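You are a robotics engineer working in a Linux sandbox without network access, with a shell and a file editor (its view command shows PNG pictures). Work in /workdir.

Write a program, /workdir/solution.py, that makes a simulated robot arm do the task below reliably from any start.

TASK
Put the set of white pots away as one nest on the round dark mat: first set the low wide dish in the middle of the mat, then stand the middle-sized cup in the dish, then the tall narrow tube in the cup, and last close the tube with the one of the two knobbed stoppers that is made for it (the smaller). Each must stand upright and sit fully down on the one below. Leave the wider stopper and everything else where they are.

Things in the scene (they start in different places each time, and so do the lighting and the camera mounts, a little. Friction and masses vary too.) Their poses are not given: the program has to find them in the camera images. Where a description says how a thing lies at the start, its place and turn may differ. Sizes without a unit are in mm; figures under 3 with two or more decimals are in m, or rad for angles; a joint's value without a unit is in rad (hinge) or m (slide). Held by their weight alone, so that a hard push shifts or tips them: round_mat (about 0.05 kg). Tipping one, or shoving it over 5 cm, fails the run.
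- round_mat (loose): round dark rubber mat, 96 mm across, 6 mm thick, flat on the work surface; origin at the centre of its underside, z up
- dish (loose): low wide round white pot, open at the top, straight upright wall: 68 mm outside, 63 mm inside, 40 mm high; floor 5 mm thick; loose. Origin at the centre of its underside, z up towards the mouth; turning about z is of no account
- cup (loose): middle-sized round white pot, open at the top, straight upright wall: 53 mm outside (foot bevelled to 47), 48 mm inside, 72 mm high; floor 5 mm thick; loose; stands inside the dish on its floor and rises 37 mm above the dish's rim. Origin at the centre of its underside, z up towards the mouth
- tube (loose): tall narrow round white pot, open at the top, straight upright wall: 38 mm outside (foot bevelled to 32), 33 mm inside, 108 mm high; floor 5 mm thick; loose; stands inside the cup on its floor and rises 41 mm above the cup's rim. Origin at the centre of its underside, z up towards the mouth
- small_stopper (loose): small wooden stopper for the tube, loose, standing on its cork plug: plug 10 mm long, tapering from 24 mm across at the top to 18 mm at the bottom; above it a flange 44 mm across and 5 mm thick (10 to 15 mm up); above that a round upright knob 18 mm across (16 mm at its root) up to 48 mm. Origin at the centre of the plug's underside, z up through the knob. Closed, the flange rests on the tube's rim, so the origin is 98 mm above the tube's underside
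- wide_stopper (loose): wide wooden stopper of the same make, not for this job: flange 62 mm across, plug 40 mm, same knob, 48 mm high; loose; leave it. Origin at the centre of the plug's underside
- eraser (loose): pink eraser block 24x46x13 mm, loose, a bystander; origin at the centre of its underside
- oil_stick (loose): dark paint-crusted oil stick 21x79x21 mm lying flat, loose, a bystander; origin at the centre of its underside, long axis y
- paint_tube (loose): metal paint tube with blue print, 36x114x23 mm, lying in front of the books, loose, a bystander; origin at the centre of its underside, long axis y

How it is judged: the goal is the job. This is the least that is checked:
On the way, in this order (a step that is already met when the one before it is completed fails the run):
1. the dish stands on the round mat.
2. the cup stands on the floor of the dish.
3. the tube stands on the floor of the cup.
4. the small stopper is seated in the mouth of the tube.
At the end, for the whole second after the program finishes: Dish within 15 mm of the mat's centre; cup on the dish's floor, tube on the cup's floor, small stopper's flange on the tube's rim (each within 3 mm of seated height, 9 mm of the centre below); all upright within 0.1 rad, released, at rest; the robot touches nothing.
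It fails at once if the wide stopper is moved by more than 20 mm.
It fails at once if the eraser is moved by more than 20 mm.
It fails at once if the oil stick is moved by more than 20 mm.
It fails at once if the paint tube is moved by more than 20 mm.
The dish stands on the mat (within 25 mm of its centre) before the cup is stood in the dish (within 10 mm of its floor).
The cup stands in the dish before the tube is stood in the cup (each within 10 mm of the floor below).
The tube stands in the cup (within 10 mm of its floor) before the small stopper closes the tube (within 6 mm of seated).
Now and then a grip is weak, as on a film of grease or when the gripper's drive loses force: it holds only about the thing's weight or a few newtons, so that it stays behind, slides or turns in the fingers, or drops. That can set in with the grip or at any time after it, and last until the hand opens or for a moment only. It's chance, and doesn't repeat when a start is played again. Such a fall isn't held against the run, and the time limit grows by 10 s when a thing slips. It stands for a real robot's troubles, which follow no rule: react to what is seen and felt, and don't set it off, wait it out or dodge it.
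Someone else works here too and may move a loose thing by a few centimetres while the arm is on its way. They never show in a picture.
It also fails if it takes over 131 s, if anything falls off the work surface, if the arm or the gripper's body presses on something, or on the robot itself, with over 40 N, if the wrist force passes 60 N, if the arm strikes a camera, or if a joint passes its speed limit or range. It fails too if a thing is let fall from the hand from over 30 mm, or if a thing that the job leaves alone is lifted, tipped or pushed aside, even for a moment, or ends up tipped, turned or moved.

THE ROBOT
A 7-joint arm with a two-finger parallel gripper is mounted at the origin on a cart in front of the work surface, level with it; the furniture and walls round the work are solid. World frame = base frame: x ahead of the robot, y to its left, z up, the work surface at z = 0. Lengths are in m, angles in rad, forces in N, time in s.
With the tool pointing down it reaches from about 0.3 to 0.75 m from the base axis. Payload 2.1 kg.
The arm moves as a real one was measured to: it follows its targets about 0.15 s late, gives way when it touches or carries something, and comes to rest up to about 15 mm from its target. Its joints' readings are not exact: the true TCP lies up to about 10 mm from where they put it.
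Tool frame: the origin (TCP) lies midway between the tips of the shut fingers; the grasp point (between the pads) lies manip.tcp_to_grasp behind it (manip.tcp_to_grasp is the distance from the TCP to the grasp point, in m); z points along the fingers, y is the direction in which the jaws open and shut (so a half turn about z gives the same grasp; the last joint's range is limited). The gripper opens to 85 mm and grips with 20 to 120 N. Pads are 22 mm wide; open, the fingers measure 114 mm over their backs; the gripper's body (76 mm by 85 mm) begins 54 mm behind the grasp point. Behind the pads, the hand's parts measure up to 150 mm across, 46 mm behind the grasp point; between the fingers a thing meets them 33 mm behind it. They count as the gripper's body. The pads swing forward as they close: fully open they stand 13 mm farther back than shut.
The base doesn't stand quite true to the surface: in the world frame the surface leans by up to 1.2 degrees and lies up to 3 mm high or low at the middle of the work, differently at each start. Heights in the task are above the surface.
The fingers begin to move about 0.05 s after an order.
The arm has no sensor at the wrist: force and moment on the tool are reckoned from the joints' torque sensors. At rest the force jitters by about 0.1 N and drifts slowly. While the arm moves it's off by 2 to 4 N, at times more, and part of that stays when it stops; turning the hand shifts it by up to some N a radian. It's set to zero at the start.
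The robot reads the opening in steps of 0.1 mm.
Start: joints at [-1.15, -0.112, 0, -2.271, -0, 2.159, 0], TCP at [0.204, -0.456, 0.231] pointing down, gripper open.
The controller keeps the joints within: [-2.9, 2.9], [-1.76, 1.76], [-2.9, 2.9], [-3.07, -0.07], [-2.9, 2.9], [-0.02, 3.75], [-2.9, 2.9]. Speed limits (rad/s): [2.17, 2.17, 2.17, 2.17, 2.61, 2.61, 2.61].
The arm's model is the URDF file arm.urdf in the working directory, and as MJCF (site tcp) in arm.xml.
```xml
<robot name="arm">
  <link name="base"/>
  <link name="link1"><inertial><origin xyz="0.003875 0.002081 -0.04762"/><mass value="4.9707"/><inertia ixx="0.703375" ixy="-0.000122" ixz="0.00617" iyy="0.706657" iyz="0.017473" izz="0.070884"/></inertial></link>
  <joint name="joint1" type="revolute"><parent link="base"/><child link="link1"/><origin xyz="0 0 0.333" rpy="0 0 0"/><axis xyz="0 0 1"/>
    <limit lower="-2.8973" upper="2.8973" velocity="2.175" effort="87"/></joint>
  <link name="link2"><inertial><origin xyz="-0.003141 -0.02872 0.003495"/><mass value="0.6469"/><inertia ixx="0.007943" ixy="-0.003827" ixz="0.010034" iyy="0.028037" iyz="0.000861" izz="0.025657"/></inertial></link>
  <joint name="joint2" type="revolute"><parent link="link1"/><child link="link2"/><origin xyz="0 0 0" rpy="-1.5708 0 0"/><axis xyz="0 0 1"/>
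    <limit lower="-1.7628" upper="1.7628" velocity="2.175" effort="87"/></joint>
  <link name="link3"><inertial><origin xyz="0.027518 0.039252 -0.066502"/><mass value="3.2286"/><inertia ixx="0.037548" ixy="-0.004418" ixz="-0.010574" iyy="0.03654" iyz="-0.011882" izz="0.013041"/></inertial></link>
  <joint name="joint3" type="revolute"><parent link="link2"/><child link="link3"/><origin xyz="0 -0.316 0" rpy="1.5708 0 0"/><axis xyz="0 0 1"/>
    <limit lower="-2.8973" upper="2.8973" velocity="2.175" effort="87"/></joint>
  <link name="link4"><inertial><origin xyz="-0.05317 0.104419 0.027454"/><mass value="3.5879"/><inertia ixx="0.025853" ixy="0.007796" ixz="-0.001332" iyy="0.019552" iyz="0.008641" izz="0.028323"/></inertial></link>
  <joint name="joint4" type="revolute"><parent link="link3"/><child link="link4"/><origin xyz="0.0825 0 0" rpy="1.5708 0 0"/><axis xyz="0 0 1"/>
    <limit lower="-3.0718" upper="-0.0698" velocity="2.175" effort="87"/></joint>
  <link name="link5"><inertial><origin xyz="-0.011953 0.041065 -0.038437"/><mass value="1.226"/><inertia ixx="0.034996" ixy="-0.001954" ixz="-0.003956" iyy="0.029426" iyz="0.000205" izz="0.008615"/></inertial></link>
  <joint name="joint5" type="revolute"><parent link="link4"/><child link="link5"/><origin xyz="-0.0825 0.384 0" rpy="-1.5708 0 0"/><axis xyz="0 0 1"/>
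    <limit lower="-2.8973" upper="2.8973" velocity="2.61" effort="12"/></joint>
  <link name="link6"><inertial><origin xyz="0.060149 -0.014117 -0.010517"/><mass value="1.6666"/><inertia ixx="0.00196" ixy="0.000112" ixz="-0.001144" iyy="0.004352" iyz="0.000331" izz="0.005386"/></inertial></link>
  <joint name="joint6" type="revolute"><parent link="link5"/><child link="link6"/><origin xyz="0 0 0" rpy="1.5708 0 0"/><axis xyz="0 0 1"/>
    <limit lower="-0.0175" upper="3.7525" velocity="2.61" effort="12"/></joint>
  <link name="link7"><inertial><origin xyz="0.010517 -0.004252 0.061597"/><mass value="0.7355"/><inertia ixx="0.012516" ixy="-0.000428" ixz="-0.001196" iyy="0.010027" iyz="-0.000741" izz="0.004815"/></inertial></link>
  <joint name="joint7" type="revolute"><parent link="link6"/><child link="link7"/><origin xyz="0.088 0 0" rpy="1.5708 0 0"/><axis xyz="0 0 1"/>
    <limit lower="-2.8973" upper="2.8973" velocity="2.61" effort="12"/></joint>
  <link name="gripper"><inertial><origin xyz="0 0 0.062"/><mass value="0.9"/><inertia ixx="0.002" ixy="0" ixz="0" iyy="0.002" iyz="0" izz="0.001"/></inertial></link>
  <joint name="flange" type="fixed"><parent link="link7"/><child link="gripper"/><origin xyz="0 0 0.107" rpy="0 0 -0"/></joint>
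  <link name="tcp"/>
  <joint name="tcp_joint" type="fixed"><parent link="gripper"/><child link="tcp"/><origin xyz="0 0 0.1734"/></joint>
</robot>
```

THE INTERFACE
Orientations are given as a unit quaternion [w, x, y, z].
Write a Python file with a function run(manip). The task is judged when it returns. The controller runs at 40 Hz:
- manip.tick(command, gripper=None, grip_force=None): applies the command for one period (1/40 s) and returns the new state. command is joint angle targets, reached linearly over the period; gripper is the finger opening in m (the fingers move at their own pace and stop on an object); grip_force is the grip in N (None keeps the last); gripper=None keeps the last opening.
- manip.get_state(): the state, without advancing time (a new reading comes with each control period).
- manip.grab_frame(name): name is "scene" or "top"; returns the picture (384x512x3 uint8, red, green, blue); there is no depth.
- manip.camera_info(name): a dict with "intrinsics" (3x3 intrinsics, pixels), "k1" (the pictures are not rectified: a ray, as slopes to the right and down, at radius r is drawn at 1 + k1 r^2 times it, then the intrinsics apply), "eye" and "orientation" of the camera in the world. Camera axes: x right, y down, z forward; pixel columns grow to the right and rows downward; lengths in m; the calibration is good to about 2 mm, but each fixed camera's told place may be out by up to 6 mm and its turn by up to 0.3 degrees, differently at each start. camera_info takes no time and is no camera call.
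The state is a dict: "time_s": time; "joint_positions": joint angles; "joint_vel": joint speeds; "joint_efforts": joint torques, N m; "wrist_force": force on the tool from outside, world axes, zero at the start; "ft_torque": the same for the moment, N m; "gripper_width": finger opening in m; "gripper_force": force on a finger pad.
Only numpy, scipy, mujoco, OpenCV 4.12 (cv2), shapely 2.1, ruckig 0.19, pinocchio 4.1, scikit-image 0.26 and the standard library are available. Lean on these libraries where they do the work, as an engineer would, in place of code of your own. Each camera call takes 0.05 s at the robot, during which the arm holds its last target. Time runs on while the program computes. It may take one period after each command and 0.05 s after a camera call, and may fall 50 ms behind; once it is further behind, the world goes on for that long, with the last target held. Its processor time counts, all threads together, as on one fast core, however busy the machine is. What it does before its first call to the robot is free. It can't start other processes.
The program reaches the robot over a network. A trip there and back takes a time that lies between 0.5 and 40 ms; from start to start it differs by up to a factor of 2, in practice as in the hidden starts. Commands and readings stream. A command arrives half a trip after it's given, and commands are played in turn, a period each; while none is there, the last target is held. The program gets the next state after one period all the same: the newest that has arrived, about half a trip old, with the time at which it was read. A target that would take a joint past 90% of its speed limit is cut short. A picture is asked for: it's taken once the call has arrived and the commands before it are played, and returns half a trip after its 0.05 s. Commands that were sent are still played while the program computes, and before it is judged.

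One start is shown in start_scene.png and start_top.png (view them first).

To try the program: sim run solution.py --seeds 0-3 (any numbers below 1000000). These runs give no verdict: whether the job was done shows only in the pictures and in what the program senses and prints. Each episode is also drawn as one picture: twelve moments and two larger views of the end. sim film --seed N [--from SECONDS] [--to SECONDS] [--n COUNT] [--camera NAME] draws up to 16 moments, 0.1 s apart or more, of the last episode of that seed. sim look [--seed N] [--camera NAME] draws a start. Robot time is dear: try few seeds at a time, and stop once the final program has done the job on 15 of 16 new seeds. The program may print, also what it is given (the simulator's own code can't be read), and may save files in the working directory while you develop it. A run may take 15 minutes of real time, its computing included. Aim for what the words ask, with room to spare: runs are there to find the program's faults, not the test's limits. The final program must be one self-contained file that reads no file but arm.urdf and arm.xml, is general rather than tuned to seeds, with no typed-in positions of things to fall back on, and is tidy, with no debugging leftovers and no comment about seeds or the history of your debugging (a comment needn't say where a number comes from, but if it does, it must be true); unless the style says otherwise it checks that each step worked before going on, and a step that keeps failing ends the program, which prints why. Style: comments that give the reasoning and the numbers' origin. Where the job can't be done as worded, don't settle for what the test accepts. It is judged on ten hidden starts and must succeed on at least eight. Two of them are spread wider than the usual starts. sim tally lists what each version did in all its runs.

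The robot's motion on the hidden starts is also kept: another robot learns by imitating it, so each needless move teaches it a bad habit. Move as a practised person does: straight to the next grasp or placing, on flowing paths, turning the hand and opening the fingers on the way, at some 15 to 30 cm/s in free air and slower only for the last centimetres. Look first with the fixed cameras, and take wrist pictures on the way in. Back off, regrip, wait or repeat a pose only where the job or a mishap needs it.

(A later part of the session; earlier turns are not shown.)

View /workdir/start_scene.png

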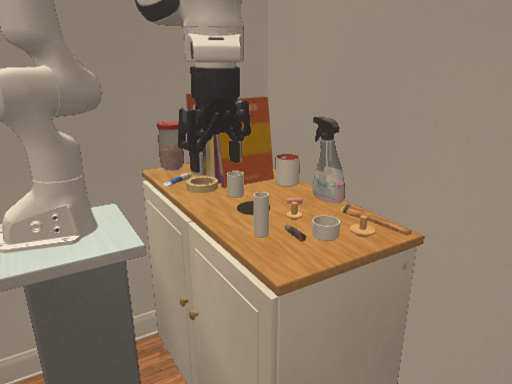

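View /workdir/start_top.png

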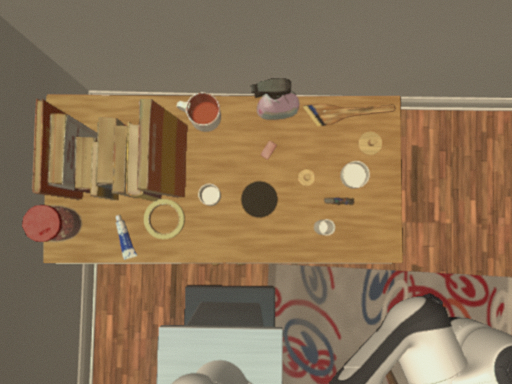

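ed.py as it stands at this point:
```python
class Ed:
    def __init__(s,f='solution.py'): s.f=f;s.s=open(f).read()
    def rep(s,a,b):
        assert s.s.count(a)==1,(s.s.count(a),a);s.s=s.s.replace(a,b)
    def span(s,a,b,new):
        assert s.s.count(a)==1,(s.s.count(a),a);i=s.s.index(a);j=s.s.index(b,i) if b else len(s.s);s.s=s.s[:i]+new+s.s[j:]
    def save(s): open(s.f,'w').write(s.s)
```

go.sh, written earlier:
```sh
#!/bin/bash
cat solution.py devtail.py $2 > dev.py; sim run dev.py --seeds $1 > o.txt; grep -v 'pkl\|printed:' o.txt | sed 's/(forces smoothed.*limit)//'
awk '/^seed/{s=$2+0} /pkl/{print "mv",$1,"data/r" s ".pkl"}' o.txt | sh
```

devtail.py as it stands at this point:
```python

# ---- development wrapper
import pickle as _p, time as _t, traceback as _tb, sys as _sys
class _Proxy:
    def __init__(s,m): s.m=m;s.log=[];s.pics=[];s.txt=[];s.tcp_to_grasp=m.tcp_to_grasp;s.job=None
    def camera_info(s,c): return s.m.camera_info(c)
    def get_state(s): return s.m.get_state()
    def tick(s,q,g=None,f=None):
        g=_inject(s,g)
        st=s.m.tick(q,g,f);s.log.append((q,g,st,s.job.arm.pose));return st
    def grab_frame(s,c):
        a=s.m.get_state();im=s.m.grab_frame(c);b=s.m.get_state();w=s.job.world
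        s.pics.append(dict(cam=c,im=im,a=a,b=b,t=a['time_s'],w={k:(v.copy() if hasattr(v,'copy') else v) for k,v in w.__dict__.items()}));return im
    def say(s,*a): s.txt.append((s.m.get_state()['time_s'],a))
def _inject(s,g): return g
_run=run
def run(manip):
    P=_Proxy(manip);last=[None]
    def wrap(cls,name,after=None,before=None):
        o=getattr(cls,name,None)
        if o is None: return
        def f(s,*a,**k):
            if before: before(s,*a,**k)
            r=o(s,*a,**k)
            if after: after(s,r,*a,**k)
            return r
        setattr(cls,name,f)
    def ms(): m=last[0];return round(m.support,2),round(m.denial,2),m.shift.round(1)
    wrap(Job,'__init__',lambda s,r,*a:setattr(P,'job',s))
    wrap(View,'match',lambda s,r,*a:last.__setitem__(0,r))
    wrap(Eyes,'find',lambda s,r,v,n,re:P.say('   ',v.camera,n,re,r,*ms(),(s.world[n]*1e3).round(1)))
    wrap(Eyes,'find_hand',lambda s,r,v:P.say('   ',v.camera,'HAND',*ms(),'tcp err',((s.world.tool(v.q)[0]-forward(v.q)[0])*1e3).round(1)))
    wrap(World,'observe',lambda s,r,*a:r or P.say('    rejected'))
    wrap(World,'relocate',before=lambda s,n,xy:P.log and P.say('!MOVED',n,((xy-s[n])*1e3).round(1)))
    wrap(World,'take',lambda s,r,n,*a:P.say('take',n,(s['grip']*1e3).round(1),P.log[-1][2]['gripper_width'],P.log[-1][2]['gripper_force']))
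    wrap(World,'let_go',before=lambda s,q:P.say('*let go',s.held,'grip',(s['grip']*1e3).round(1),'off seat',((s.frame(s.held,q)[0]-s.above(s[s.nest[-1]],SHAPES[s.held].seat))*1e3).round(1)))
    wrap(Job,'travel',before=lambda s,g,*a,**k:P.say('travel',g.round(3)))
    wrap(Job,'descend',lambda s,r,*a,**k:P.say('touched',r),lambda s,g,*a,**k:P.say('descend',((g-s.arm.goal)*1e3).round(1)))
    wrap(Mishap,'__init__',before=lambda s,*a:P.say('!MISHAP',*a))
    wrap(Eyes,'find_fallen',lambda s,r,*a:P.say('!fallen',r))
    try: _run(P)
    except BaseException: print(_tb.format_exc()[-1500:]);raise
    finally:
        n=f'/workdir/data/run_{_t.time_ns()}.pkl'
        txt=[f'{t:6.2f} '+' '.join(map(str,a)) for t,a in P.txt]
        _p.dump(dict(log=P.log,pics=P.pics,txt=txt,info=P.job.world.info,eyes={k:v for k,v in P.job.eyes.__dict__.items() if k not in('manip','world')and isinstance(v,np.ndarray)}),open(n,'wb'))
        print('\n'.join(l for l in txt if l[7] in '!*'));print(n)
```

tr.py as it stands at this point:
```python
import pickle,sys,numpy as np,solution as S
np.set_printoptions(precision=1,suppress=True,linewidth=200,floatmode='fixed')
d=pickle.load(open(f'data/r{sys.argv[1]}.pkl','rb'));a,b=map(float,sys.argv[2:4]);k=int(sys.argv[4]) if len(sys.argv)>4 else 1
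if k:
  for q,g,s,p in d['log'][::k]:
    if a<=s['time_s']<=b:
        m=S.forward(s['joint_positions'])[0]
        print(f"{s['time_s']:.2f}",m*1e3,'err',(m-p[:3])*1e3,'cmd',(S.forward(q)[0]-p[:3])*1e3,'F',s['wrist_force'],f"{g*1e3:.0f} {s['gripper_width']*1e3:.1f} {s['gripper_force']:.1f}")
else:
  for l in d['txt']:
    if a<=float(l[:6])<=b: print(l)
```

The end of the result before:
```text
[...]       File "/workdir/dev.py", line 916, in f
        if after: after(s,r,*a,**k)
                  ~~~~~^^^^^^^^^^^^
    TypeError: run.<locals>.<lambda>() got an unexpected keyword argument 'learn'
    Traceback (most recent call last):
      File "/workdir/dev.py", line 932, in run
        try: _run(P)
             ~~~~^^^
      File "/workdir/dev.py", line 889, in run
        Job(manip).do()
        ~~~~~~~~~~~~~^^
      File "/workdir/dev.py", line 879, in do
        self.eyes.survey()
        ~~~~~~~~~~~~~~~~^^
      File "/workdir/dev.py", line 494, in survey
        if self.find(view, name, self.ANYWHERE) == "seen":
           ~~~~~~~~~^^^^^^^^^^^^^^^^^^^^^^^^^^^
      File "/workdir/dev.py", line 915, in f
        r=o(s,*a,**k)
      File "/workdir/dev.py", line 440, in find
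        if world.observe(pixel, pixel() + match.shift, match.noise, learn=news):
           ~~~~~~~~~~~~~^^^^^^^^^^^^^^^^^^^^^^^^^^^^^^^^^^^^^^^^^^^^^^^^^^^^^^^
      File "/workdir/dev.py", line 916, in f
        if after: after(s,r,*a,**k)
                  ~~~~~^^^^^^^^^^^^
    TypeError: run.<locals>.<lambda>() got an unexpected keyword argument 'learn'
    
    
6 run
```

```bash
cd /workdir; sed -i "s/lambda s,r,\*a:r or/lambda s,r,*a,**k:r or/" devtail.py; ./go.sh 1-6 | head -120
```

```text
seed 1: ran (31.1 s, 0.12 s of it while the program computed)
  peaks : {'wrist_N': 15.8, 'joint_speed': 0.43}
      7.38 *let go dish grip [-0.  -0.4  2.5] off seat [0.1 2.  1.8]
     10.54 *let go cup grip [-0.4  0.  41.4] off seat [100.1 -30.6  25.3]
     10.54 !MISHAP it slipped from the fingers
     18.20 *let go cup grip [ 1.1 -0.3 39.6] off seat [ 0.8 -0.3 -0.3]
     23.38 *let go tube grip [-0.  -0.1 74.4] off seat [-0.3  0.2  0.4]
     28.94 *let go stopper grip [-0.3  0.1 24.1] off seat [0.4 0.3 0.2]
seed 2: ran (24.67 s, 0.12 s of it while the program computed)
  peaks : {'wrist_N': 10.95, 'joint_speed': 0.5}; upsets: ['dish was moved 19 mm at 1.5 s']
      2.23 !MOVED dish [17.9 -7.9]
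      6.44 *let go dish grip [-1.5 -0.   6.1] off seat [-0.4  0.1 -0.7]
     11.27 *let go cup grip [-0.2 -0.2 39.3] off seat [ 0.1 -1.   0.1]
     17.02 *let go tube grip [ 0.3 -0.1 74.1] off seat [-0.1 -0.8 -0.1]
     22.49 *let go stopper grip [ 0.1  0.  23.4] off seat [ 0.2 -0.6 -0.2]
seed 3: ran (24.69 s, 0.12 s of it while the program computed)
  peaks : {'wrist_N': 12.88, 'joint_speed': 0.51}; upsets: ['dish was moved 25 mm at 1.9 s']
      3.07 !MOVED dish [-13.4  21.3]
      6.94 *let go dish grip [-1.3 -0.1  2.2] off seat [-1.5 -0.5  0.3]
     11.68 *let go cup grip [ 0.  -0.2 40.8] off seat [-0.   0.8 -0.6]
     16.88 *let go tube grip [ 0.3  0.  74.5] off seat [-0.6 -1.2 -0.7]
     22.52 *let go stopper grip [-0.1 -0.  23.1] off seat [ 0.4  0.9 -0.7]
seed 4: ran (23.01 s, 0.12 s of it while the program computed)
  peaks : {'wrist_N': 12.71, 'joint_speed': 0.46}
      5.13 *let go dish grip [-0.4 -0.1  1.7] off seat [-0.6  0.4  1. ]
     10.15 *let go cup grip [-1.8 -0.  39.3] off seat [-0.9 -0.4  0. ]
     15.42 *let go tube grip [ 1.9  0.1 74.7] off seat [ 0.   1.4 -1.7]
     20.83 *let go stopper grip [-0.2  0.  21.9] off seat [-0.7 -1.4 -1.6]
seed 5: ran (26.91 s, 0.16 s of it while the program computed)
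  peaks : {'wrist_N': 20.3, 'joint_speed': 0.48}
    Giving up: 4 tries with the cup failed; at the last, it did not go fully down.
      7.42 *let go dish grip [-0.5  0.   5. ] off seat [-1.5  0.1 -0.1]
     12.34 !MOVED dish [6.5 7.5]
     13.56 !MISHAP it did not go fully down
     16.50 !MOVED dish [4.9 5.8]
     16.98 !MISHAP it did not go fully down
     19.93 !MOVED dish [4.9 4.6]
     20.40 !MISHAP it did not go fully down
     23.40 !MOVED dish [3.9 4.7]
     23.93 !MISHAP it did not go fully down
seed 6: ran (25.39 s, 0.11 s of it while the program computed)
  peaks : {'wrist_N': 10.97, 'joint_speed': 0.53}
      6.87 *let go dish grip [-1.3 -0.2  3.2] off seat [-0.8  1.4  1.1]
     11.65 *let go cup grip [ 0.3 -0.1 40.4] off seat [-0.1 -0.1  0.3]
     17.94 *let go tube grip [-0.4  0.  74.1] off seat [ 0.3 -0.9 -0.4]
     23.22 *let go stopper grip [-0.8  0.  22.3] off seat [0.1 0.6 0.4]
seed 1 drawn, picture: /workdir/pics/film_28_1.png
seed 2 drawn, picture: /workdir/pics/film_28_2.png
seed 3 drawn, picture: /workdir/pics/film_28_3.png
seed 4 drawn, picture: /workdir/pics/film_28_4.png
seed 5 drawn, picture: /workdir/pics/film_28_5.png
seed 6 drawn, picture: /workdir/pics/film_28_6.png
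6 run
```

```bash
cd /workdir; python tr.py 1 9.9 11.2 1; python tr.py 1 8.9 14 0; python tr.py 5 6.5 17 0
cat > show.py <<'E'
import pickle,sys,cv2,numpy as np,solution as S
# show.py seed:time[:cam] ...
def restore(d,p):
    w=S.World.__new__(S.World);w.__dict__.update(pickle.loads(pickle.dumps(p['w'])));e=S.Eyes(None,w);e.__dict__.update(d['eyes'])
    v=S.View(p['cam'],p['im'],(p['a']['joint_positions']+p['b']['joint_positions'])/2,w.project(p['cam'],e.bare));return w,e,v
if __name__=='__main__':
  ims=[]
  for a in sys.argv[1:]:
    s,t,c=(a+':scene').split(':')[:3];d=pickle.load(open(f'data/r{s}.pkl','rb'))
    p=min((p for p in d['pics'] if p['cam']==c),key=lambda p:abs(p['b']['time_s']-float(t)));w,e,v=restore(d,p)
    o=np.array([200,100]);im=cv2.resize(p['im'][100:280,200:420],None,fx=4,fy=4,interpolation=cv2.INTER_CUBIC)
    for n in w.found:
        for u in e.pattern(v,n)[1]: cv2.circle(im,tuple(((u-o+.5)*4).astype(int)),1,(0,255,0),-1)
    cv2.putText(im,f"{s} {p['t']:.2f}",(5,25),0,.8,(255,255,255),2);ims.append(im)
  ims+=[0*ims[0]]*(len(ims)%2)
  cv2.imwrite('z.png',np.vstack([np.hstack(ims[i:i+2]) for i in range(0,len(ims),2)])[...,::-1])
E
python show.py 5:12.3 5:15.3:top 5:15.3 1:10.3
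```

View /workdir/z.png

```text
9.92 [ 521.0 -356.2   41.7] err [-0.7  1.1  1.0] cmd [ 2.9 -5.5 -0.9] F [0.8 2.2 2.1] 0 64.7 0.0
9.94 [ 521.0 -356.2   41.7] err [-0.7  1.1  1.0] cmd [ 2.9 -5.5 -0.9] F [0.7 2.3 2.1] 0 61.2 0.0
9.97 [ 521.0 -356.2   41.7] err [-0.7  1.1  1.0] cmd [ 2.9 -5.5 -0.9] F [-0.7  1.4  5.0] 0 57.6 2.0
9.99 [ 521.0 -356.3   41.7] err [-0.8  1.0  1.0] cmd [ 2.9 -5.5 -0.9] F [0.6 1.3 1.9] 0 53.8 0.0
10.02 [ 521.2 -356.5   42.0] err [-0.6  0.7  1.3] cmd [ 2.9 -5.5 -0.9] F [-2.4  2.8  1.9] 0 51.1 53.6
10.04 [ 521.8 -356.9   42.7] err [0.0 0.3 2.0] cmd [ 2.9 -5.5 -0.9] F [1.3 1.5 2.2] 0 51.1 54.3
10.07 [ 522.0 -357.1   42.8] err [0.2 0.2 2.1] cmd [ 2.9 -5.5 -0.9] F [2.0 1.4 0.5] 0 51.1 54.3
10.09 [ 521.8 -357.0   42.6] err [0.1 0.3 1.9] cmd [ 2.4 -5.1 -0.7] F [ 1.3  1.8 -0.2] 0 51.1 54.3
10.12 [ 521.7 -356.9   42.1] err [-0.1  0.4  1.4] cmd [ 0.8 -4.0  2.2] F [ 0.4  3.4 12.4] 0 51.1 56.3
10.14 [ 521.8 -357.0   42.1] err [-0.0  0.3  1.2] cmd [-2.2 -2.1  6.3] F [2.3 1.3 2.3] 0 51.1 54.5
10.17 [ 521.8 -357.0   42.2] err [0.0 0.3 0.8] cmd [-5.2 -0.1 10.3] F [2.2 1.4 3.5] 0 51.1 54.8
10.19 [ 521.8 -357.0   42.2] err [ 0.0  0.3 -0.1] cmd [-7.3  1.3 13.5] F [2.2 1.4 3.9] 0 51.1 54.7
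10.22 [ 521.9 -357.0   42.2] err [ 0.1  0.2 -1.3] cmd [-8.4  2.1 16.0] F [3.1 1.7 1.0] 0 50.8 55.8
10.24 [ 521.9 -357.1   42.3] err [ 0.1  0.2 -3.0] cmd [-9.0  2.6 18.1] F [ 1.7  1.2 -0.0] 0 50.8 55.7
10.27 [ 521.9 -357.1   42.5] err [ 0.1  0.2 -5.2] cmd [-9.4  3.0 19.9] F [ 2.1  0.9 -1.5] 0 50.8 55.6
10.29 [ 521.7 -357.0   42.9] err [-0.1  0.3 -7.6] cmd [-9.7  3.4 21.4] F [ 2.1  1.1 -2.3] 0 51.3 24.5
10.32 [ 521.3 -356.7   43.8] err [ -0.4   0.6 -10.0] cmd [-9.8  3.5 22.7] F [ 1.4  1.3 -2.3] 0 51.4 14.5
10.34 [ 521.0 -356.5   45.3] err [ -0.8   0.8 -12.2] cmd [-10.0   3.7  23.8] F [ 1.7  1.2 -2.8] 0 51.4 12.3
10.37 [ 520.7 -356.4   47.5] err [ -1.0   0.9 -14.2] cmd [-11.7   4.5  25.0] F [ 2.4  1.4 -3.2] 0 51.4 11.4
10.39 [ 520.6 -356.3   50.4] err [ -1.0   0.9 -15.6] cmd [-14.0   5.6  25.8] F [ 1.5  1.2 -3.5] 0 51.4 10.3
10.42 [ 520.5 -356.3   54.2] err [ -0.7   0.8 -16.6] cmd [-16.6   6.8  26.1] F [ 1.6  1.8 -3.6] 0 51.4 9.1
10.44 [ 520.5 -356.4   58.6] err [ -0.0   0.5 -17.1] cmd [-19.1   7.9  26.0] F [ 2.5  2.1 -2.3] 0 51.4 7.8
10.47 [ 520.5 -356.4   63.6] err [  1.0   0.2 -17.1] cmd [-21.6   8.9  25.5] F [ 2.8  3.0 -3.0] 0 51.4 6.3
10.49 [ 520.3 -356.3   69.2] err [  2.3  -0.3 -16.5] cmd [-24.1   9.8  24.5] F [ 2.4  2.6 -1.3] 0 51.4 4.1
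10.52 [ 520.0 -356.2   75.2] err [  3.9  -0.8 -15.4] cmd [-26.5  10.7  23.0] F [ 2.5  1.6 -1.9] 0 49.5 0.0
10.54 [ 519.3 -356.0   81.5] err [  5.7  -1.3 -13.9] cmd [-28.7  11.6  21.3] F [ 1.9  0.9 -3.2] 0 45.7 0.0
10.57 [ 518.1 -355.5   87.7] err [  7.4  -1.8 -12.1] cmd [-30.3  12.1  19.3] F [ 2.9  1.2 -1.2] 83 41.9 0.0
10.72 [ 499.0 -349.5  116.5] err [-8.4  3.1 12.5] cmd [-25.1   9.9  19.4] F [1.6 0.6 2.1] 83 52.3 0.0
10.74 [ 495.3 -348.3  118.9] err [-8.8  3.2 10.8] cmd [-23.4   8.9  17.4] F [2.3 0.5 2.0] 83 56.0 0.0
10.77 [ 492.0 -347.1  120.5] err [-9.0  3.4  8.6] cmd [-21.4   7.8  15.2] F [0.4 1.0 1.3] 83 59.7 0.0
10.79 [ 489.2 -345.9  121.7] err [-8.9  3.7  6.1] cmd [-19.2   6.6  12.9] F [0.9 1.7 1.3] 83 63.3 0.0
10.82 [ 487.0 -344.9  122.5] err [-8.4  3.8  3.5] cmd [-16.9   5.3  10.5] F [ 1.6  2.4 -0.1] 83 66.9 0.0
10.84 [ 485.6 -344.1  123.1] err [-7.5  3.8  1.2] cmd [-14.5   4.1   8.1] F [ 2.2  2.6 -0.3] 83 70.3 0.0
10.87 [ 484.7 -343.6  123.7] err [-6.3  3.7 -0.7] cmd [-12.2   2.8   5.9] F [2.4 2.6 0.1] 83 73.8 0.0
10.89 [ 484.2 -343.2  124.3] err [-5.1  3.5 -2.2] cmd [-10.0   1.7   3.9] F [ 3.0  2.4 -0.4] 83 77.2 0.0
10.92 [ 484.0 -343.1  124.9] err [-3.9  3.2 -3.3] cmd [-8.0  0.6  2.3] F [ 2.4  2.5 -1.2] 83 80.4 0.0
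10.94 [ 484.1 -343.2  125.5] err [-2.9  2.8 -4.0] cmd [-6.5 -0.2  1.2] F [ 2.5  1.9 -1.2] 83 82.5 0.0
10.97 [ 484.2 -343.3  125.9] err [-2.2  2.5 -4.3] cmd [-3.8 -1.8  0.3] F [ 2.3  2.2 -0.7] 83 82.9 0.0
10.99 [ 484.2 -343.4  126.2] err [-1.8  2.2 -4.5] cmd [-4.3 -1.7  3.1] F [ 2.7  2.3 -0.7] 83 83.0 0.0
11.02 [ 484.3 -343.6  126.3] err [-1.5  2.0 -4.7] cmd [-6.1 -1.1  7.2] F [ 2.7  2.4 -1.0] 83 83.0 0.0
11.04 [ 484.4 -343.8  126.5] err [-1.3  1.8 -5.0] cmd [-8.6 -0.1 11.9] F [ 2.5  2.5 -1.9] 83 83.0 0.0
11.07 [ 484.5 -344.0  126.7] err [-0.8  1.6 -5.5] cmd [-10.3   0.6  14.8] F [ 2.5  2.7 -1.8] 83 83.0 0.0
11.09 [ 484.8 -344.4  127.2] err [-0.1  1.2 -6.1] cmd [-11.9   1.3  17.2] F [ 1.9  2.8 -2.2] 83 83.0 0.0
11.12 [ 485.0 -344.8  128.0] err [ 0.7  0.8 -6.9] cmd [-13.6   2.0  19.4] F [ 2.4  2.5 -3.3] 83 83.0 0.0
11.14 [ 485.1 -345.2  129.1] err [ 1.6  0.4 -7.7] cmd [-15.3   2.8  21.3] F [ 2.5  1.5 -3.6] 83 83.0 0.0
11.17 [ 484.9 -345.6  130.8] err [ 2.5  0.0 -8.6] cmd [-17.1   3.6  23.1] F [ 2.9  1.2 -1.6] 83 83.0 0.0
11.19 [ 484.3 -345.9  133.1] err [ 3.3 -0.3 -9.3] cmd [-18.8   4.3  24.5] F [ 2.4  1.7 -1.9] 83 83.0 0.0
  9.72 touched False
  9.81     top HAND 0.97 0.0 [-0.1  0.3] tcp err [ 2.4  6.4 -2.1]
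  9.81     top mat 7 hidden 0.2 0.0 [ 1.6 -0.9] [ 420.9 -319.2]
  9.81     top dish 7 seen 0.42 0.0 [ 0.6 -1. ] [ 420.1 -318.3]
  9.81     rejected
  9.81     top tube 7 hidden 0.3 0.0 [-0.1 -6.5] [ 529.9 -248.8]
  9.81     top stopper 7 seen 1.0 0.0 [-0.1 -0.1] [496.3 -91.1]
  9.81     top wide stopper 7 seen 0.98 0.02 [0.1 0. ] [ 586.7 -174. ]
  9.87     rejected
  9.87     scene HAND 0.61 0.0 [0.  2.9] tcp err [ 2.4  6.4 -2.1]
  9.87     scene mat 7 seen 0.67 0.0 [0.  0.1] [ 420.9 -319.2]
  9.87     scene dish 7 seen 1.0 0.0 [ 0.7 -0.8] [ 421.1 -318.2]
  9.87     scene tube 7 seen 0.8 0.0 [ 0.2 -0.1] [ 528.8 -249.3]
  9.87     scene stopper 7 seen 1.0 0.0 [0.  0.4] [495.9 -91.6]
  9.87     scene wide stopper 7 hidden 0.02 0.23 [-5.8  2. ] [ 586.2 -174.6]
 10.07 take cup [-0.4  0.  41.4] 0.051072 54.274664773838595
 10.07 travel [ 0.421 -0.325  0.113 -0.019  0.015 -0.823]
 10.54 *let go cup grip [-0.4  0.  41.4] off seat [100.1 -30.6  25.3]
 10.54 !MISHAP it slipped from the fingers
 10.63     top HAND 1.0 0.0 [-0.5 -1.1] tcp err [ 2.8  7.  -2.3]
 10.63     top mat 7 seen 0.31 0.0 [ 0.7 -0.4] [ 420.2 -319.4]
 10.63     top dish 7 seen 0.47 0.0 [0.1 0.1] [ 421.  -317.8]
 10.63     top tube 7 hidden 0.22 0.44 [-8.  -3.3] [ 528.6 -249. ]
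 10.63     top stopper 7 seen 1.0 0.0 [-0.2 -0.2] [495.8 -91.2]
 10.63     top wide stopper 7 seen 1.0 0.0 [-0.1 -0. ] [ 586.1 -174.3]
 10.69     rejected
 10.69     scene HAND 0.88 0.0 [2.2 2.5] tcp err [ 2.8  6.9 -2.3]
 10.69     scene mat 7 seen 0.67 0.0 [0.1 0.3] [ 420.2 -319.4]
 10.69     scene dish 7 seen 0.95 0.0 [ 0.3 -0.4] [ 421.  -317.8]
 10.69     scene tube 7 seen 0.8 0.0 [ 0.2 -0.1] [ 528.6 -249. ]
 10.69     scene stopper 7 seen 0.98 0.02 [0.  0.4] [495.8 -91.2]
 10.69     scene wide stopper 7 hidden 0.03 0.27 [-7.   0.3] [ 586.1 -174.3]
 10.94 travel [ 2.04e-01 -3.46e-01  2.31e-01  0.00e+00  1.00e-03 -1.15e+00]
 12.73     top HAND 0.62 0.0 [-0.2  1. ] tcp err [ 3.7  3.6 -1.9]
 12.73     top mat 7 seen 0.98 0.0 [-0.  -0.1] [ 420.1 -319.6]
 12.73     top dish 7 seen 1.0 0.0 [ 0.2 -0.3] [ 421.1 -318.3]
 12.73     top tube 7 seen 1.0 0.0 [-0. -0.] [ 528.4 -249.2]
 12.73     top stopper 7 seen 0.97 0.03 [-0. -0.] [495.7 -91.6]
 12.73     top wide stopper 7 seen 0.98 0.02 [-0.1  0.1] [ 585.9 -174.5]
 12.73     top cup 170 seen 1.0 0.0 [ 0.4 -1.3] [ 523.1 -349.2]
 12.79     scene HAND 1.0 0.0 [ 0.1 -0.8] tcp err [ 4.4  3.3 -1.9]
 12.79     scene mat 7 seen 0.67 0.0 [0.2 0.3] [ 420.1 -319.9]
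 12.79     scene dish 7 seen 0.94 0.0 [ 0.2 -0.3] [ 421.2 -318.6]
 12.79     scene cup 7 seen 1.0 0.0 [ 0.8 -0.1] [ 523.7 -349.8]
 12.79     scene tube 7 seen 0.78 0.0 [ 0.2 -0.1] [ 528.2 -249.7]
 12.79     scene stopper 7 seen 1.0 0.0 [0.  0.5] [495.5 -92. ]
 12.79     scene wide stopper 7 hidden 0.16 0.03 [0.3 0.2] [ 585.7 -175. ]
 12.79 travel [ 0.522 -0.357  0.092 -0.026  0.011 -0.94 ]
  6.80     scene HAND 0.79 0.0 [ 0.2 -0.1] tcp err [ 0.4  5.  -3. ]
  6.80     scene mat 28 seen 0.69 0.0 [ 0.1 -0.2] [ 400.6 -290.1]
  6.80     rejected
  6.80     scene dish 7 hidden 0.66 0.08 [ 1.4 -2.4] [628.8 -92.2]
  6.80 descend [  0.    0.4 -22.   -0.1   0.8  -5.8]
  7.42 touched True
  7.42 *let go dish grip [-0.5  0.   5. ] off seat [-1.5  0.1 -0.1]
  7.52     top HAND 0.88 0.0 [-0.3  1.3] tcp err [ 0.3  4.2 -2.5]
  7.52     top mat 7 seen 0.27 0.02 [ 1.5 -0.1] [ 401. -291.]
  7.52     top cup 7 seen 1.0 0.0 [ 0.  -0.2] [424.6 -47.6]
  7.52     top tube 7 seen 1.0 0.0 [ 0.1 -0.1] [ 517.4 -101.4]
  7.52     top stopper 7 seen 1.0 0.0 [-0.2  0.1] [ 535.9 -192.6]
  7.52     top wide stopper 7 seen 0.95 0.05 [-0.2  0.1] [ 613.6 -371.7]
  7.58     scene HAND 0.74 0.0 [-0.2 -0.4] tcp err [ 0.1  4.3 -2.7]
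  7.58     scene mat 7 seen 0.67 0.0 [ 0.  -0.2] [ 400.8 -291.1]
  7.58     scene cup 7 seen 1.0 0.0 [0.  0.1] [424.5 -47.5]
  7.58     scene tube 7 hidden 0.2 0.06 [-5.  -0.6] [ 517.3 -101.4]
  7.58     scene stopper 7 seen 1.0 0.0 [0.1 0.2] [ 535.7 -192.8]
  7.58     scene wide stopper 7 seen 0.92 0.0 [0.2 0. ] [ 613.6 -371.7]
  7.63 travel [ 0.426 -0.053  0.091  0.018  0.009 -0.709]
  9.43     scene HAND 1.0 0.0 [ 0.1 -0.1] tcp err [-1.6  3.  -2.6]
  9.43     scene cup 28 seen 1.0 0.0 [0.  0.1] [424.5 -47.7]
  9.43 descend [  0.3   1.  -51.3  -0.2  -0.2  -3. ]
 10.32 touched False
 10.42     top HAND 0.92 0.0 [-0.1  0.2] tcp err [-1.9  3.1 -2.4]
 10.42     top mat 7 seen 1.0 0.0 [ 0.3 -0. ] [ 400.9 -291.1]
 10.42     top dish 7 seen 1.0 0.0 [ 0.4 -1.9] [ 403.  -291.9]
 10.42     top tube 7 seen 1.0 0.0 [ 0.1 -0. ] [ 517.6 -102. ]
 10.42     top stopper 7 seen 0.97 0.03 [-0.2  0. ] [ 535.9 -193.4]
 10.42     top wide stopper 7 seen 1.0 0.0 [-0.1  0.1] [ 613.5 -372.4]
 10.48     scene HAND 0.88 0.0 [0.4 0. ] tcp err [-0.1  3.8 -1.6]
 10.48     scene mat 7 seen 0.67 0.0 [ 0.1 -0.2] [ 401.1 -291.7]
 10.48     rejected
 10.48     scene dish 7 hidden 0.84 0.05 [ 0.5 -1.4] [ 403. -292.]
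 10.48     scene tube 7 seen 1.0 0.0 [ 0.1 -0.1] [ 517.6 -102.1]
 10.48     scene stopper 7 seen 1.0 0.0 [0.1 0.2] [ 535.9 -193.6]
 10.48     scene wide stopper 7 seen 0.92 0.0 [0.2 0. ] [ 613.6 -372.6]
 10.68 take cup [-1.3  0.  39.7] 0.052416 52.557142563164234
 10.68 travel [ 0.401 -0.299  0.104  0.011  0.012 -0.719]
 12.34     scene HAND 0.76 0.0 [-0.5 -0.1] tcp err [ 2.5  4.2 -2. ]
 12.34     scene mat 28 seen 0.67 0.0 [ 0.1 -0.2] [ 401.  -291.8]
 12.34     rejected
 12.34 !MOVED dish [6.5 7.5]
 12.34     scene dish 7 seen 0.77 0.02 [-0.2  0.2] [ 408.4 -285.3]
 12.34     scene dish 28 seen 0.77 0.02 [-0.2  0.2] [ 408.4 -285.3]
 12.34     scene cup 7 seen 0.66 0.0 [ 0.3 -1.1] [424.7 -48.4]
 12.34 travel [ 0.406 -0.293  0.103  0.01   0.013 -0.718]
 13.08     scene HAND 0.74 0.0 [ 0.5 -0.4] tcp err [ 2.8  4.4 -1.8]
 13.08     scene mat 28 seen 0.67 0.0 [ 0.1 -0.2] [ 400.9 -291.9]
 13.08     scene dish 28 seen 0.77 0.02 [0. 0.] [ 408.1 -285.6]
 13.08     scene cup 7 seen 0.69 0.0 [ 0.3 -0.5] [424.7 -48.4]
 13.08 descend [  0.3   1.3 -57.    0.2   0.5   0.9]
 13.56 touched True
 13.56 !MISHAP it did not go fully down
 13.56 travel [ 2.04e-01 -2.92e-01  2.31e-01  0.00e+00  1.00e-03 -1.15e+00]
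 15.05     top HAND 0.67 0.0 [-1.2  0.6] tcp err [ 3.3  2.2 -1. ]
 15.05     top mat 7 seen 0.88 0.0 [ 0.2 -0.1] [ 400.9 -292.1]
 15.05     top dish 7 seen 1.0 0.0 [1.8 0.6] [ 406.  -289.5]
 15.05     top tube 7 seen 1.0 0.0 [ 0.1 -0.1] [ 516.8 -102.5]
 15.05     top stopper 7 seen 0.89 0.11 [-0.3  0.2] [ 535.5 -194. ]
 15.05     top wide stopper 7 seen 0.97 0.03 [-0.2  0.2] [ 613.2 -372.7]
 15.12     scene HAND 1.0 0.0 [ 0.2 -0.1] tcp err [ 3.3  2.2 -1.1]
 15.12     scene mat 7 seen 0.67 0.0 [0.1 0. ] [ 400.6 -292.3]
 15.12     rejected
 15.12     scene dish 7 hidden 0.84 0.09 [ 0.3 -1.2] [ 406.  -289.6]
 15.12     scene cup 7 seen 0.61 0.02 [ 0.3 -0.5] [424.3 -48.9]
 15.12     scene tube 7 seen 1.0 0.0 [ 0.1 -0.1] [ 516.8 -102.5]
 15.12     scene stopper 7 seen 1.0 0.0 [0.1 0.3] [ 535.5 -194. ]
 15.12     scene wide stopper 7 seen 0.92 0.0 [0.2 0.1] [ 613.2 -372.8]
 15.12 travel [ 0.404 -0.297  0.104  0.006  0.015 -0.805]
 16.50     scene HAND 1.0 0.0 [0.  0.1] tcp err [ 2.7  4.4 -1.3]
 16.50     scene mat 28 seen 0.67 0.0 [0.1 0. ] [ 400.6 -292.3]
 16.50     rejected
 16.50 !MOVED dish [4.9 5.8]
 16.50     scene dish 7 seen 0.73 0.0 [-0.2  0.1] [ 410.  -284.2]
 16.50     scene dish 28 seen 0.73 0.0 [-0.2  0.1] [ 410.  -284.2]
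 16.50     scene cup 7 seen 0.61 0.02 [ 0.2 -0.3] [424.3 -48.9]
 16.50 descend [  4.3   6.6 -56.9   0.4  -0.1   2.5]
 16.98 touched True
 16.98 !MISHAP it did not go fully down
 16.98 travel [ 2.04e-01 -2.90e-01  2.31e-01  0.00e+00  1.00e-03 -1.15e+00]
```

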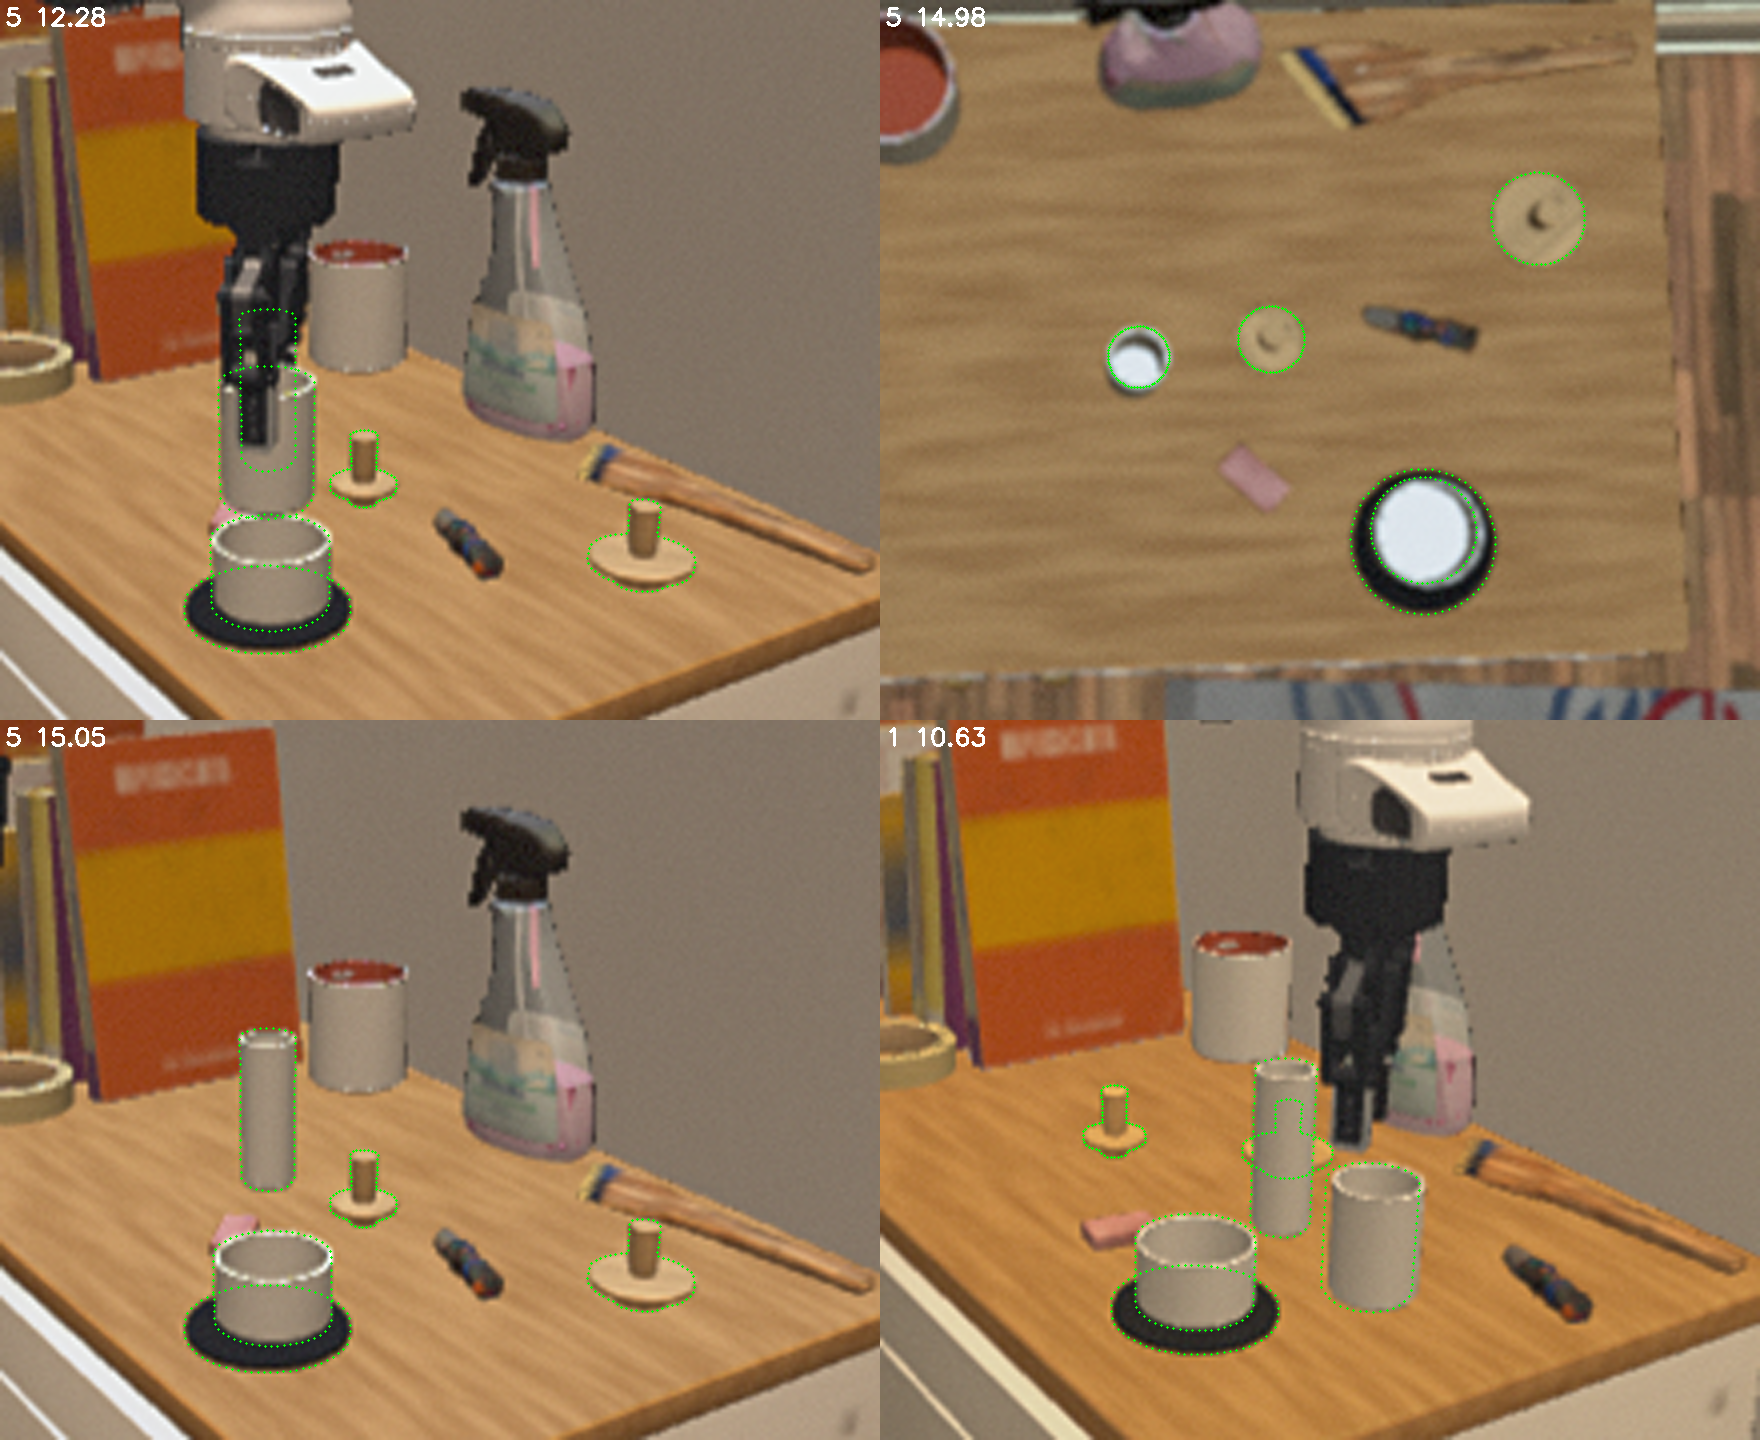

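```bash
cd /workdir; cat > ba.py <<'E'
import sys,pickle,numpy as np,solution as S,pinocchio as pin
from show import restore
np.set_printoptions(precision=2,suppress=True,linewidth=200)
rows=[];edges={}
for seed in map(int,sys.argv[1:]):
    d=pickle.load(open(f'data/r{seed}.pkl','rb'));T=np.array([l[2]['time_s'] for l in d['log']]);Q=np.array([l[2]['joint_positions'] for l in d['log']])
    z=np.zeros(7);Z=[z.copy()]
    for dq in np.diff(Q,axis=0): z=np.clip(z+dq/.001,-1,1);Z.append(z)
    ev=[float(l[:6]) for l in d['txt'] if '!MISHAP' in l];done=set()
    for p in d['pics'][1:]:
        p['w'].setdefault('best_view',{n:{} for n in S.SHAPES})
        w,e,v=restore(d,p);got=[]
        w.observe=lambda f,m,n,learn=True:(got.append((*w.linearise(f),m,n)),True)[1]
        om=v.match;ms=[];v.match=lambda *a:(ms.append(om(*a)),ms[-1])[1]
        mv=np.linalg.norm(S.forward(p['a']['joint_positions'])[0]-S.forward(p['b']['joint_positions'])[0])
        for n in ['hand']+w.found:
            if n==w.held: continue
            got.clear();e.find_hand(v) if n=='hand' else e.find(v,n,7)
            if not got or ms[-1].support<(.8 if n!='hand' else .7) or (n=='hand' and mv>.004):continue
            h,J,m,N=got[0];key=(seed,n,n in w.nest,sum(t<p['t'] for t in ev),n=='dish' and p['t']<1 and any('MOVED dish' in l and float(l[:6])<5 for l in d['txt']))
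            if n!='hand' and (key,v.camera) in done: continue
            done.add((key,v.camera))
            rows.append(dict(seed=seed,n=n,cam=v.camera,key=key,J=J[:,:22],Jt=J[:,w.index[n]] if n!='hand' else None,y=m-h+J@w.x,q=v.q,t=p['t'],Z=Z[min(np.searchsorted(T,p['t']),len(Z)-1)],
              Jp=-J[:,w.index[v.camera][:3]],R=S.forward(np.r_[v.q[:6],0])[1],g=pin.computeGeneralizedGravity(S.MODEL,S.DATA,v.q).copy()))
    p=d['pics'][0];p['w']=d['pics'][1]['w'];w,e,v=restore(d,p)
    for n in w.found:
        got=[];w.observe=lambda f,m,n,learn=True:(got.append((*w.linearise(f),m,n)),True)[1];e.find(v,n,7);h,J,m,N=got[0]
        key=(seed,n,n=='mat',0,n=='dish' and any('MOVED dish' in l and float(l[:6])<5 for l in d['txt']))
        if (key,'top') not in done: rows.append(dict(seed=seed,n=n,cam='top',key=key,J=J[:,:22],Jt=J[:,w.index[n]],y=m-h+J@w.x,t=0))
pickle.dump(rows,open('rows.pkl','wb'))
E
cat > ba2.py <<'E'
import pickle,numpy as np,solution as S
np.set_printoptions(precision=2,suppress=True,linewidth=200)
rows=pickle.load(open('rows.pkl','rb'));pri=np.concatenate(list(S.World.PRIORS.values()))[:22]
def fit(opts,verbose=False):
    blocks={};terms=[]
    for r in rows:
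        t=[(('cal',r['seed']),r['J'],pri)]
        if r['n']=='hand':
            t.append((('!hand',r['cam']),r['Jp']@r['R'],np.array([.005]*3 if r['cam']=='top' else [1e-6,1e-6,.005])))
            Jq=r['J'][:,15:21]
            if 'play' in opts:t.append((('!play',),Jq*r['Z'][:6],np.full(6,.002)))
            if 'sag' in opts:t.append((('!sag/10Nm',),Jq*r['g'][:6]/10,np.full(6,.002)))
        else:
            t.append((r['key'],r['Jt'],np.full(2,10.)))
            if r['cam']=='scene' and r['n']!='mat':t.append((('!bias',r['n'],r['key'][2]),np.eye(2)*1e3,np.full(2,.002)))
        terms.append(t)
        for k,J,s in t: blocks.setdefault(k,(sum(len(b[1]) for b in blocks.values()),s))
    sig=np.concatenate([b[1] for b in blocks.values()]);A=np.zeros((2*len(rows),len(sig)));y=np.concatenate([r['y'] for r in rows])
    for i,t in enumerate(terms):
        for k,J,s in t:A[2*i:2*i+2,blocks[k][0]:blocks[k][0]+len(s)]=J
    B=A*sig/.25;C=np.linalg.inv(B.T@B+np.eye(len(sig)));x=C@B.T@y/.25*sig;sd=np.sqrt(np.diag(C))*sig;res=(y-A@x).reshape(-1,2)
    print('==',opts)
    for k,(i,s) in blocks.items():
        if str(k[0])[0]=='!' and (verbose or k[0]!='!bias'):print(k,x[i:i+len(s)]*1e3,'+-',sd[i:i+len(s)]*1e3)
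        if k[0]=='cal' and verbose:print(k,(x[i:i+22]*1e3).round(1))
    for c in('top','scene'):
        for n in ['hand',*S.SHAPES][:9 if verbose else 1]:
            m=[r['cam']==c and r['n']==n for r in rows];print(c,n,sum(m),res[m].std(0),abs(res[m]).max(0))
fit([]);fit(['play']);fit(['sag']);fit(['play','sag'],True)
E
python ba.py 0 1 2 3 4 5 6; python ba2.py
```

```text
== []
('!hand', 'scene') [-0.   -0.    0.06] +- [0.   0.   0.92]
('!hand', 'top') [-1.73  2.42 -6.17] +- [0.49 0.55 1.34]
top hand 61 [0.09 0.08] [0.25 0.26]
scene hand 117 [0.2  0.26] [0.64 1.64]
== ['play']
('!hand', 'scene') [-0.   -0.    0.32] +- [0.   0.   0.92]
('!play',) [ 0.02  0.3  -0.2  -0.26 -0.47 -0.6 ] +- [0.14 0.18 0.29 0.13 0.73 0.67]
('!hand', 'top') [-1.73  2.49 -5.91] +- [0.5  0.55 1.35]
top hand 61 [0.09 0.08] [0.21 0.23]
scene hand 117 [0.2  0.25] [0.59 1.57]
== ['sag']
('!hand', 'scene') [-0.   -0.    0.47] +- [0.   0.   0.96]
('!sag/10Nm',) [ 0.   -0.65 -1.33  0.49  0.2  -0.51] +- [2.   0.21 1.96 0.58 2.   1.99]
('!hand', 'top') [-1.76  2.53 -5.88] +- [0.5  0.55 1.36]
top hand 61 [0.09 0.08] [0.21 0.24]
scene hand 117 [0.2  0.25] [0.64 1.63]
== ['play', 'sag']
('cal', 0) [-2.  -2.1 -2.1  0.2  1.5  1.7 -2.1  1.1 -3.9 -3.4 -0.7  0.2  0.4  2.3  7.2  1.3  3.7  3.8 -0.9  0.9  0.2 -0. ]
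('!hand', 'scene') [-0.   -0.    0.46] +- [0.   0.   0.96]
('!play',) [ 0.02  0.15 -0.22 -0.24 -0.47 -0.7 ] +- [0.14 0.2  0.29 0.13 0.73 0.68]
('!sag/10Nm',) [ 0.   -0.53 -1.3   0.12  0.19 -0.45] +- [2.   0.23 1.96 0.62 2.   1.99]
('!bias', 'dish', False) [-0.21 -0.6 ] +- [0.18 0.18]
('!bias', 'cup', False) [-0.24 -0.36] +- [0.18 0.17]
('!bias', 'wide stopper', False) [0.19 0.43] +- [0.19 0.21]
('!hand', 'top') [-1.8   2.55 -5.82] +- [0.51 0.56 1.37]
('!bias', 'dish', True) [-0.1  -0.85] +- [0.18 0.15]
('!bias', 'stopper', False) [0.02 0.29] +- [0.17 0.17]
('cal', 1) [  2.8  -3.5   2.   -2.   -1.    1.9  -2.5  -0.4   2.2  -1.2   3.   -0.8  -2.  -13.5   1.7   4.3   2.1   4.4  -2.    2.8  -0.8   0. ]
('cal', 2) [-2.  -1.2 -3.5 -0.2  1.8  1.7  0.8 -2.6  4.3 -5.2  2.5 -2.4 -1.7 -0.2 14.   1.4  2.   5.5 -2.1 -0.2 -1.  -0. ]
('cal', 3) [-0.7  2.4 -1.6  1.4 -1.2 -0.7  0.5 -3.1  3.2  2.9  2.2 -2.1 -0.8 16.8  4.2  4.1  0.3  4.1  0.1  3.4 -4.2  0. ]
('cal', 4) [  2.3  -2.3   3.5  -1.9  -1.5   3.    0.5  -0.   -2.    0.3  -1.6  -3.4   0.1 -16.5  -5.7   1.5   1.    5.5  -3.7   0.3  -1.4   0. ]
('!bias', 'tube', False) [-0.36 -0.4 ] +- [0.2  0.21]
('cal', 5) [ 0.5 -0.2  2.2 -0.7  0.3  3.4 -2.  -1.8 -1.4  0.9 -1.7 -2.8 -1.7 -2.8 14.4  2.2  0.8  5.  -4.2  2.4 -0.2  0. ]
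('cal', 6) [  1.2   1.    0.7   0.5   0.   -0.2  -0.4  -4.   -2.   -2.1   2.6  -1.8   1.6 -12.1   2.2   4.7  -1.1   5.2  -3.4   1.6   0.1  -0. ]
top hand 61 [0.09 0.08] [0.21 0.22]
top mat 9 [0.05 0.04] [0.1  0.07]
top dish 17 [0.05 0.06] [0.1  0.14]
top cup 8 [0.03 0.08] [0.07 0.14]
top tube 12 [0.03 0.04] [0.08 0.07]
top stopper 12 [0.04 0.07] [0.11 0.15]
top wide stopper 12 [0.04 0.06] [0.07 0.12]
scene hand 117 [0.2  0.25] [0.59 1.58]
scene mat 6 [0.05 0.13] [0.08 0.23]
scene dish 21 [0.06 0.1 ] [0.19 0.24]
scene cup 8 [0.08 0.13] [0.14 0.27]
scene tube 7 [0.06 0.07] [0.1  0.14]
scene stopper 12 [0.07 0.07] [0.13 0.2 ]
scene wide stopper 11 [0.07 0.06] [0.11 0.11]
```

```bash
cd /workdir; python - <<'E'
from ed import Ed
e=Ed('ba.py')
e.rep("pickle.dump(rows","""    for l in d['txt']:
        if '*let go dish' in l:
            t=float(l[:6]);q=Q[np.argmin(abs(T-t))];pos,R=S.forward(q);w.nest=['mat','dish'];w.x[w.index['dish']]=pos[:2]
            def f():
                p_,R_=w.tool(q);return np.array([(w.frame('dish')[0]-p_)@R_[:,1]*500,0])
            h,J=w.linearise(f);rows.append(dict(seed=seed,n='dish',cam='jaw',key=(seed,'dish',True,sum(x<t for x in ev),False),J=J[:,:22],Jt=J[:,w.index['dish']],y=-h+J@w.x,t=t))
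pickle.dump(rows""");e.save()
e=Ed('ba2.py');e.rep("    for c in('top','scene')","    print('jaw mm',res[[r['cam']=='jaw' for r in rows],0]*2)\n    for c in('top','scene')");e.span("fit([]);",None,"fit([],True)\n");e.save()
E
python ba.py 0 1 2 3 4 5 6; python ba2.py
```

```text
== []
('cal', 0) [-1.9 -2.4 -2.1  0.5  1.3  1.7 -1.9  1.6 -4.  -3.6 -1.4  0.1  0.6  2.6  7.3  1.4  6.3  3.6 -0.   0.5 -0.4 -0. ]
('!hand', 'scene') [-0.   -0.    0.07] +- [0.  0.  0.9]
('!bias', 'dish', False) [-0.17 -0.6 ] +- [0.18 0.18]
('!bias', 'cup', False) [-0.21 -0.36] +- [0.18 0.17]
('!bias', 'wide stopper', False) [0.23 0.39] +- [0.19 0.2 ]
('!hand', 'top') [-1.75  2.42 -6.22] +- [0.48 0.41 1.33]
('!bias', 'dish', True) [-0.06 -0.84] +- [0.17 0.15]
('!bias', 'stopper', False) [0.06 0.28] +- [0.16 0.17]
('cal', 1) [  2.9  -3.3   2.   -2.4  -1.    1.7  -2.4  -0.2   1.7  -1.2   2.   -0.7  -1.8 -14.    1.3   4.1   4.8   4.4  -1.5   3.5  -1.2   0. ]
('cal', 2) [-2.  -1.3 -3.4 -0.3  1.6  1.5  0.8 -2.6  4.2 -5.9  1.3 -2.4 -1.9  0.8 13.1  1.7  5.3  4.7 -1.1 -0.2 -1.3 -0. ]
('cal', 3) [-0.7  2.5 -1.5  1.1 -1.4 -1.   0.9 -2.6  3.   2.5  1.4 -2.1 -0.6 16.7  3.6  3.8  3.2  4.2  0.7  4.2 -4.1  0. ]
('cal', 4) [  2.4  -1.7   3.5  -2.8  -1.4   2.8   0.6  -0.1  -2.2   0.1  -2.6  -3.1   0.4 -15.3  -6.7   0.8   3.5   5.9  -3.3   2.5  -1.2   0. ]
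('!bias', 'tube', False) [-0.34 -0.39] +- [0.2  0.21]
('cal', 5) [ 0.4 -0.3  2.4 -0.6 -0.1  3.4 -1.9 -1.6 -1.8  0.7 -2.8 -2.9 -1.6 -2.2 14.4  2.2  3.9  4.8 -3.1  1.8 -0.8  0. ]
('cal', 6) [  1.1   1.    0.7   0.6  -0.3  -0.1  -0.5  -4.1  -2.4  -2.    1.7  -1.8   1.7 -11.8   2.5   4.8   1.5   5.   -2.8   1.   -0.2  -0. ]
jaw mm [-0.08  0.06 -0.09  0.05  0.15 -0.06 -0.04]
top hand 61 [0.1  0.08] [0.25 0.26]
top mat 9 [0.05 0.04] [0.12 0.09]
top dish 17 [0.05 0.07] [0.11 0.14]
top cup 8 [0.03 0.08] [0.07 0.14]
top tube 12 [0.03 0.04] [0.07 0.07]
top stopper 12 [0.04 0.07] [0.11 0.15]
top wide stopper 12 [0.04 0.06] [0.07 0.12]
scene hand 117 [0.2  0.26] [0.64 1.64]
scene mat 6 [0.04 0.13] [0.1  0.23]
scene dish 21 [0.06 0.1 ] [0.19 0.23]
scene cup 8 [0.08 0.13] [0.13 0.27]
scene tube 7 [0.06 0.07] [0.1  0.14]
scene stopper 12 [0.07 0.08] [0.14 0.2 ]
scene wide stopper 11 [0.07 0.06] [0.11 0.11]
```

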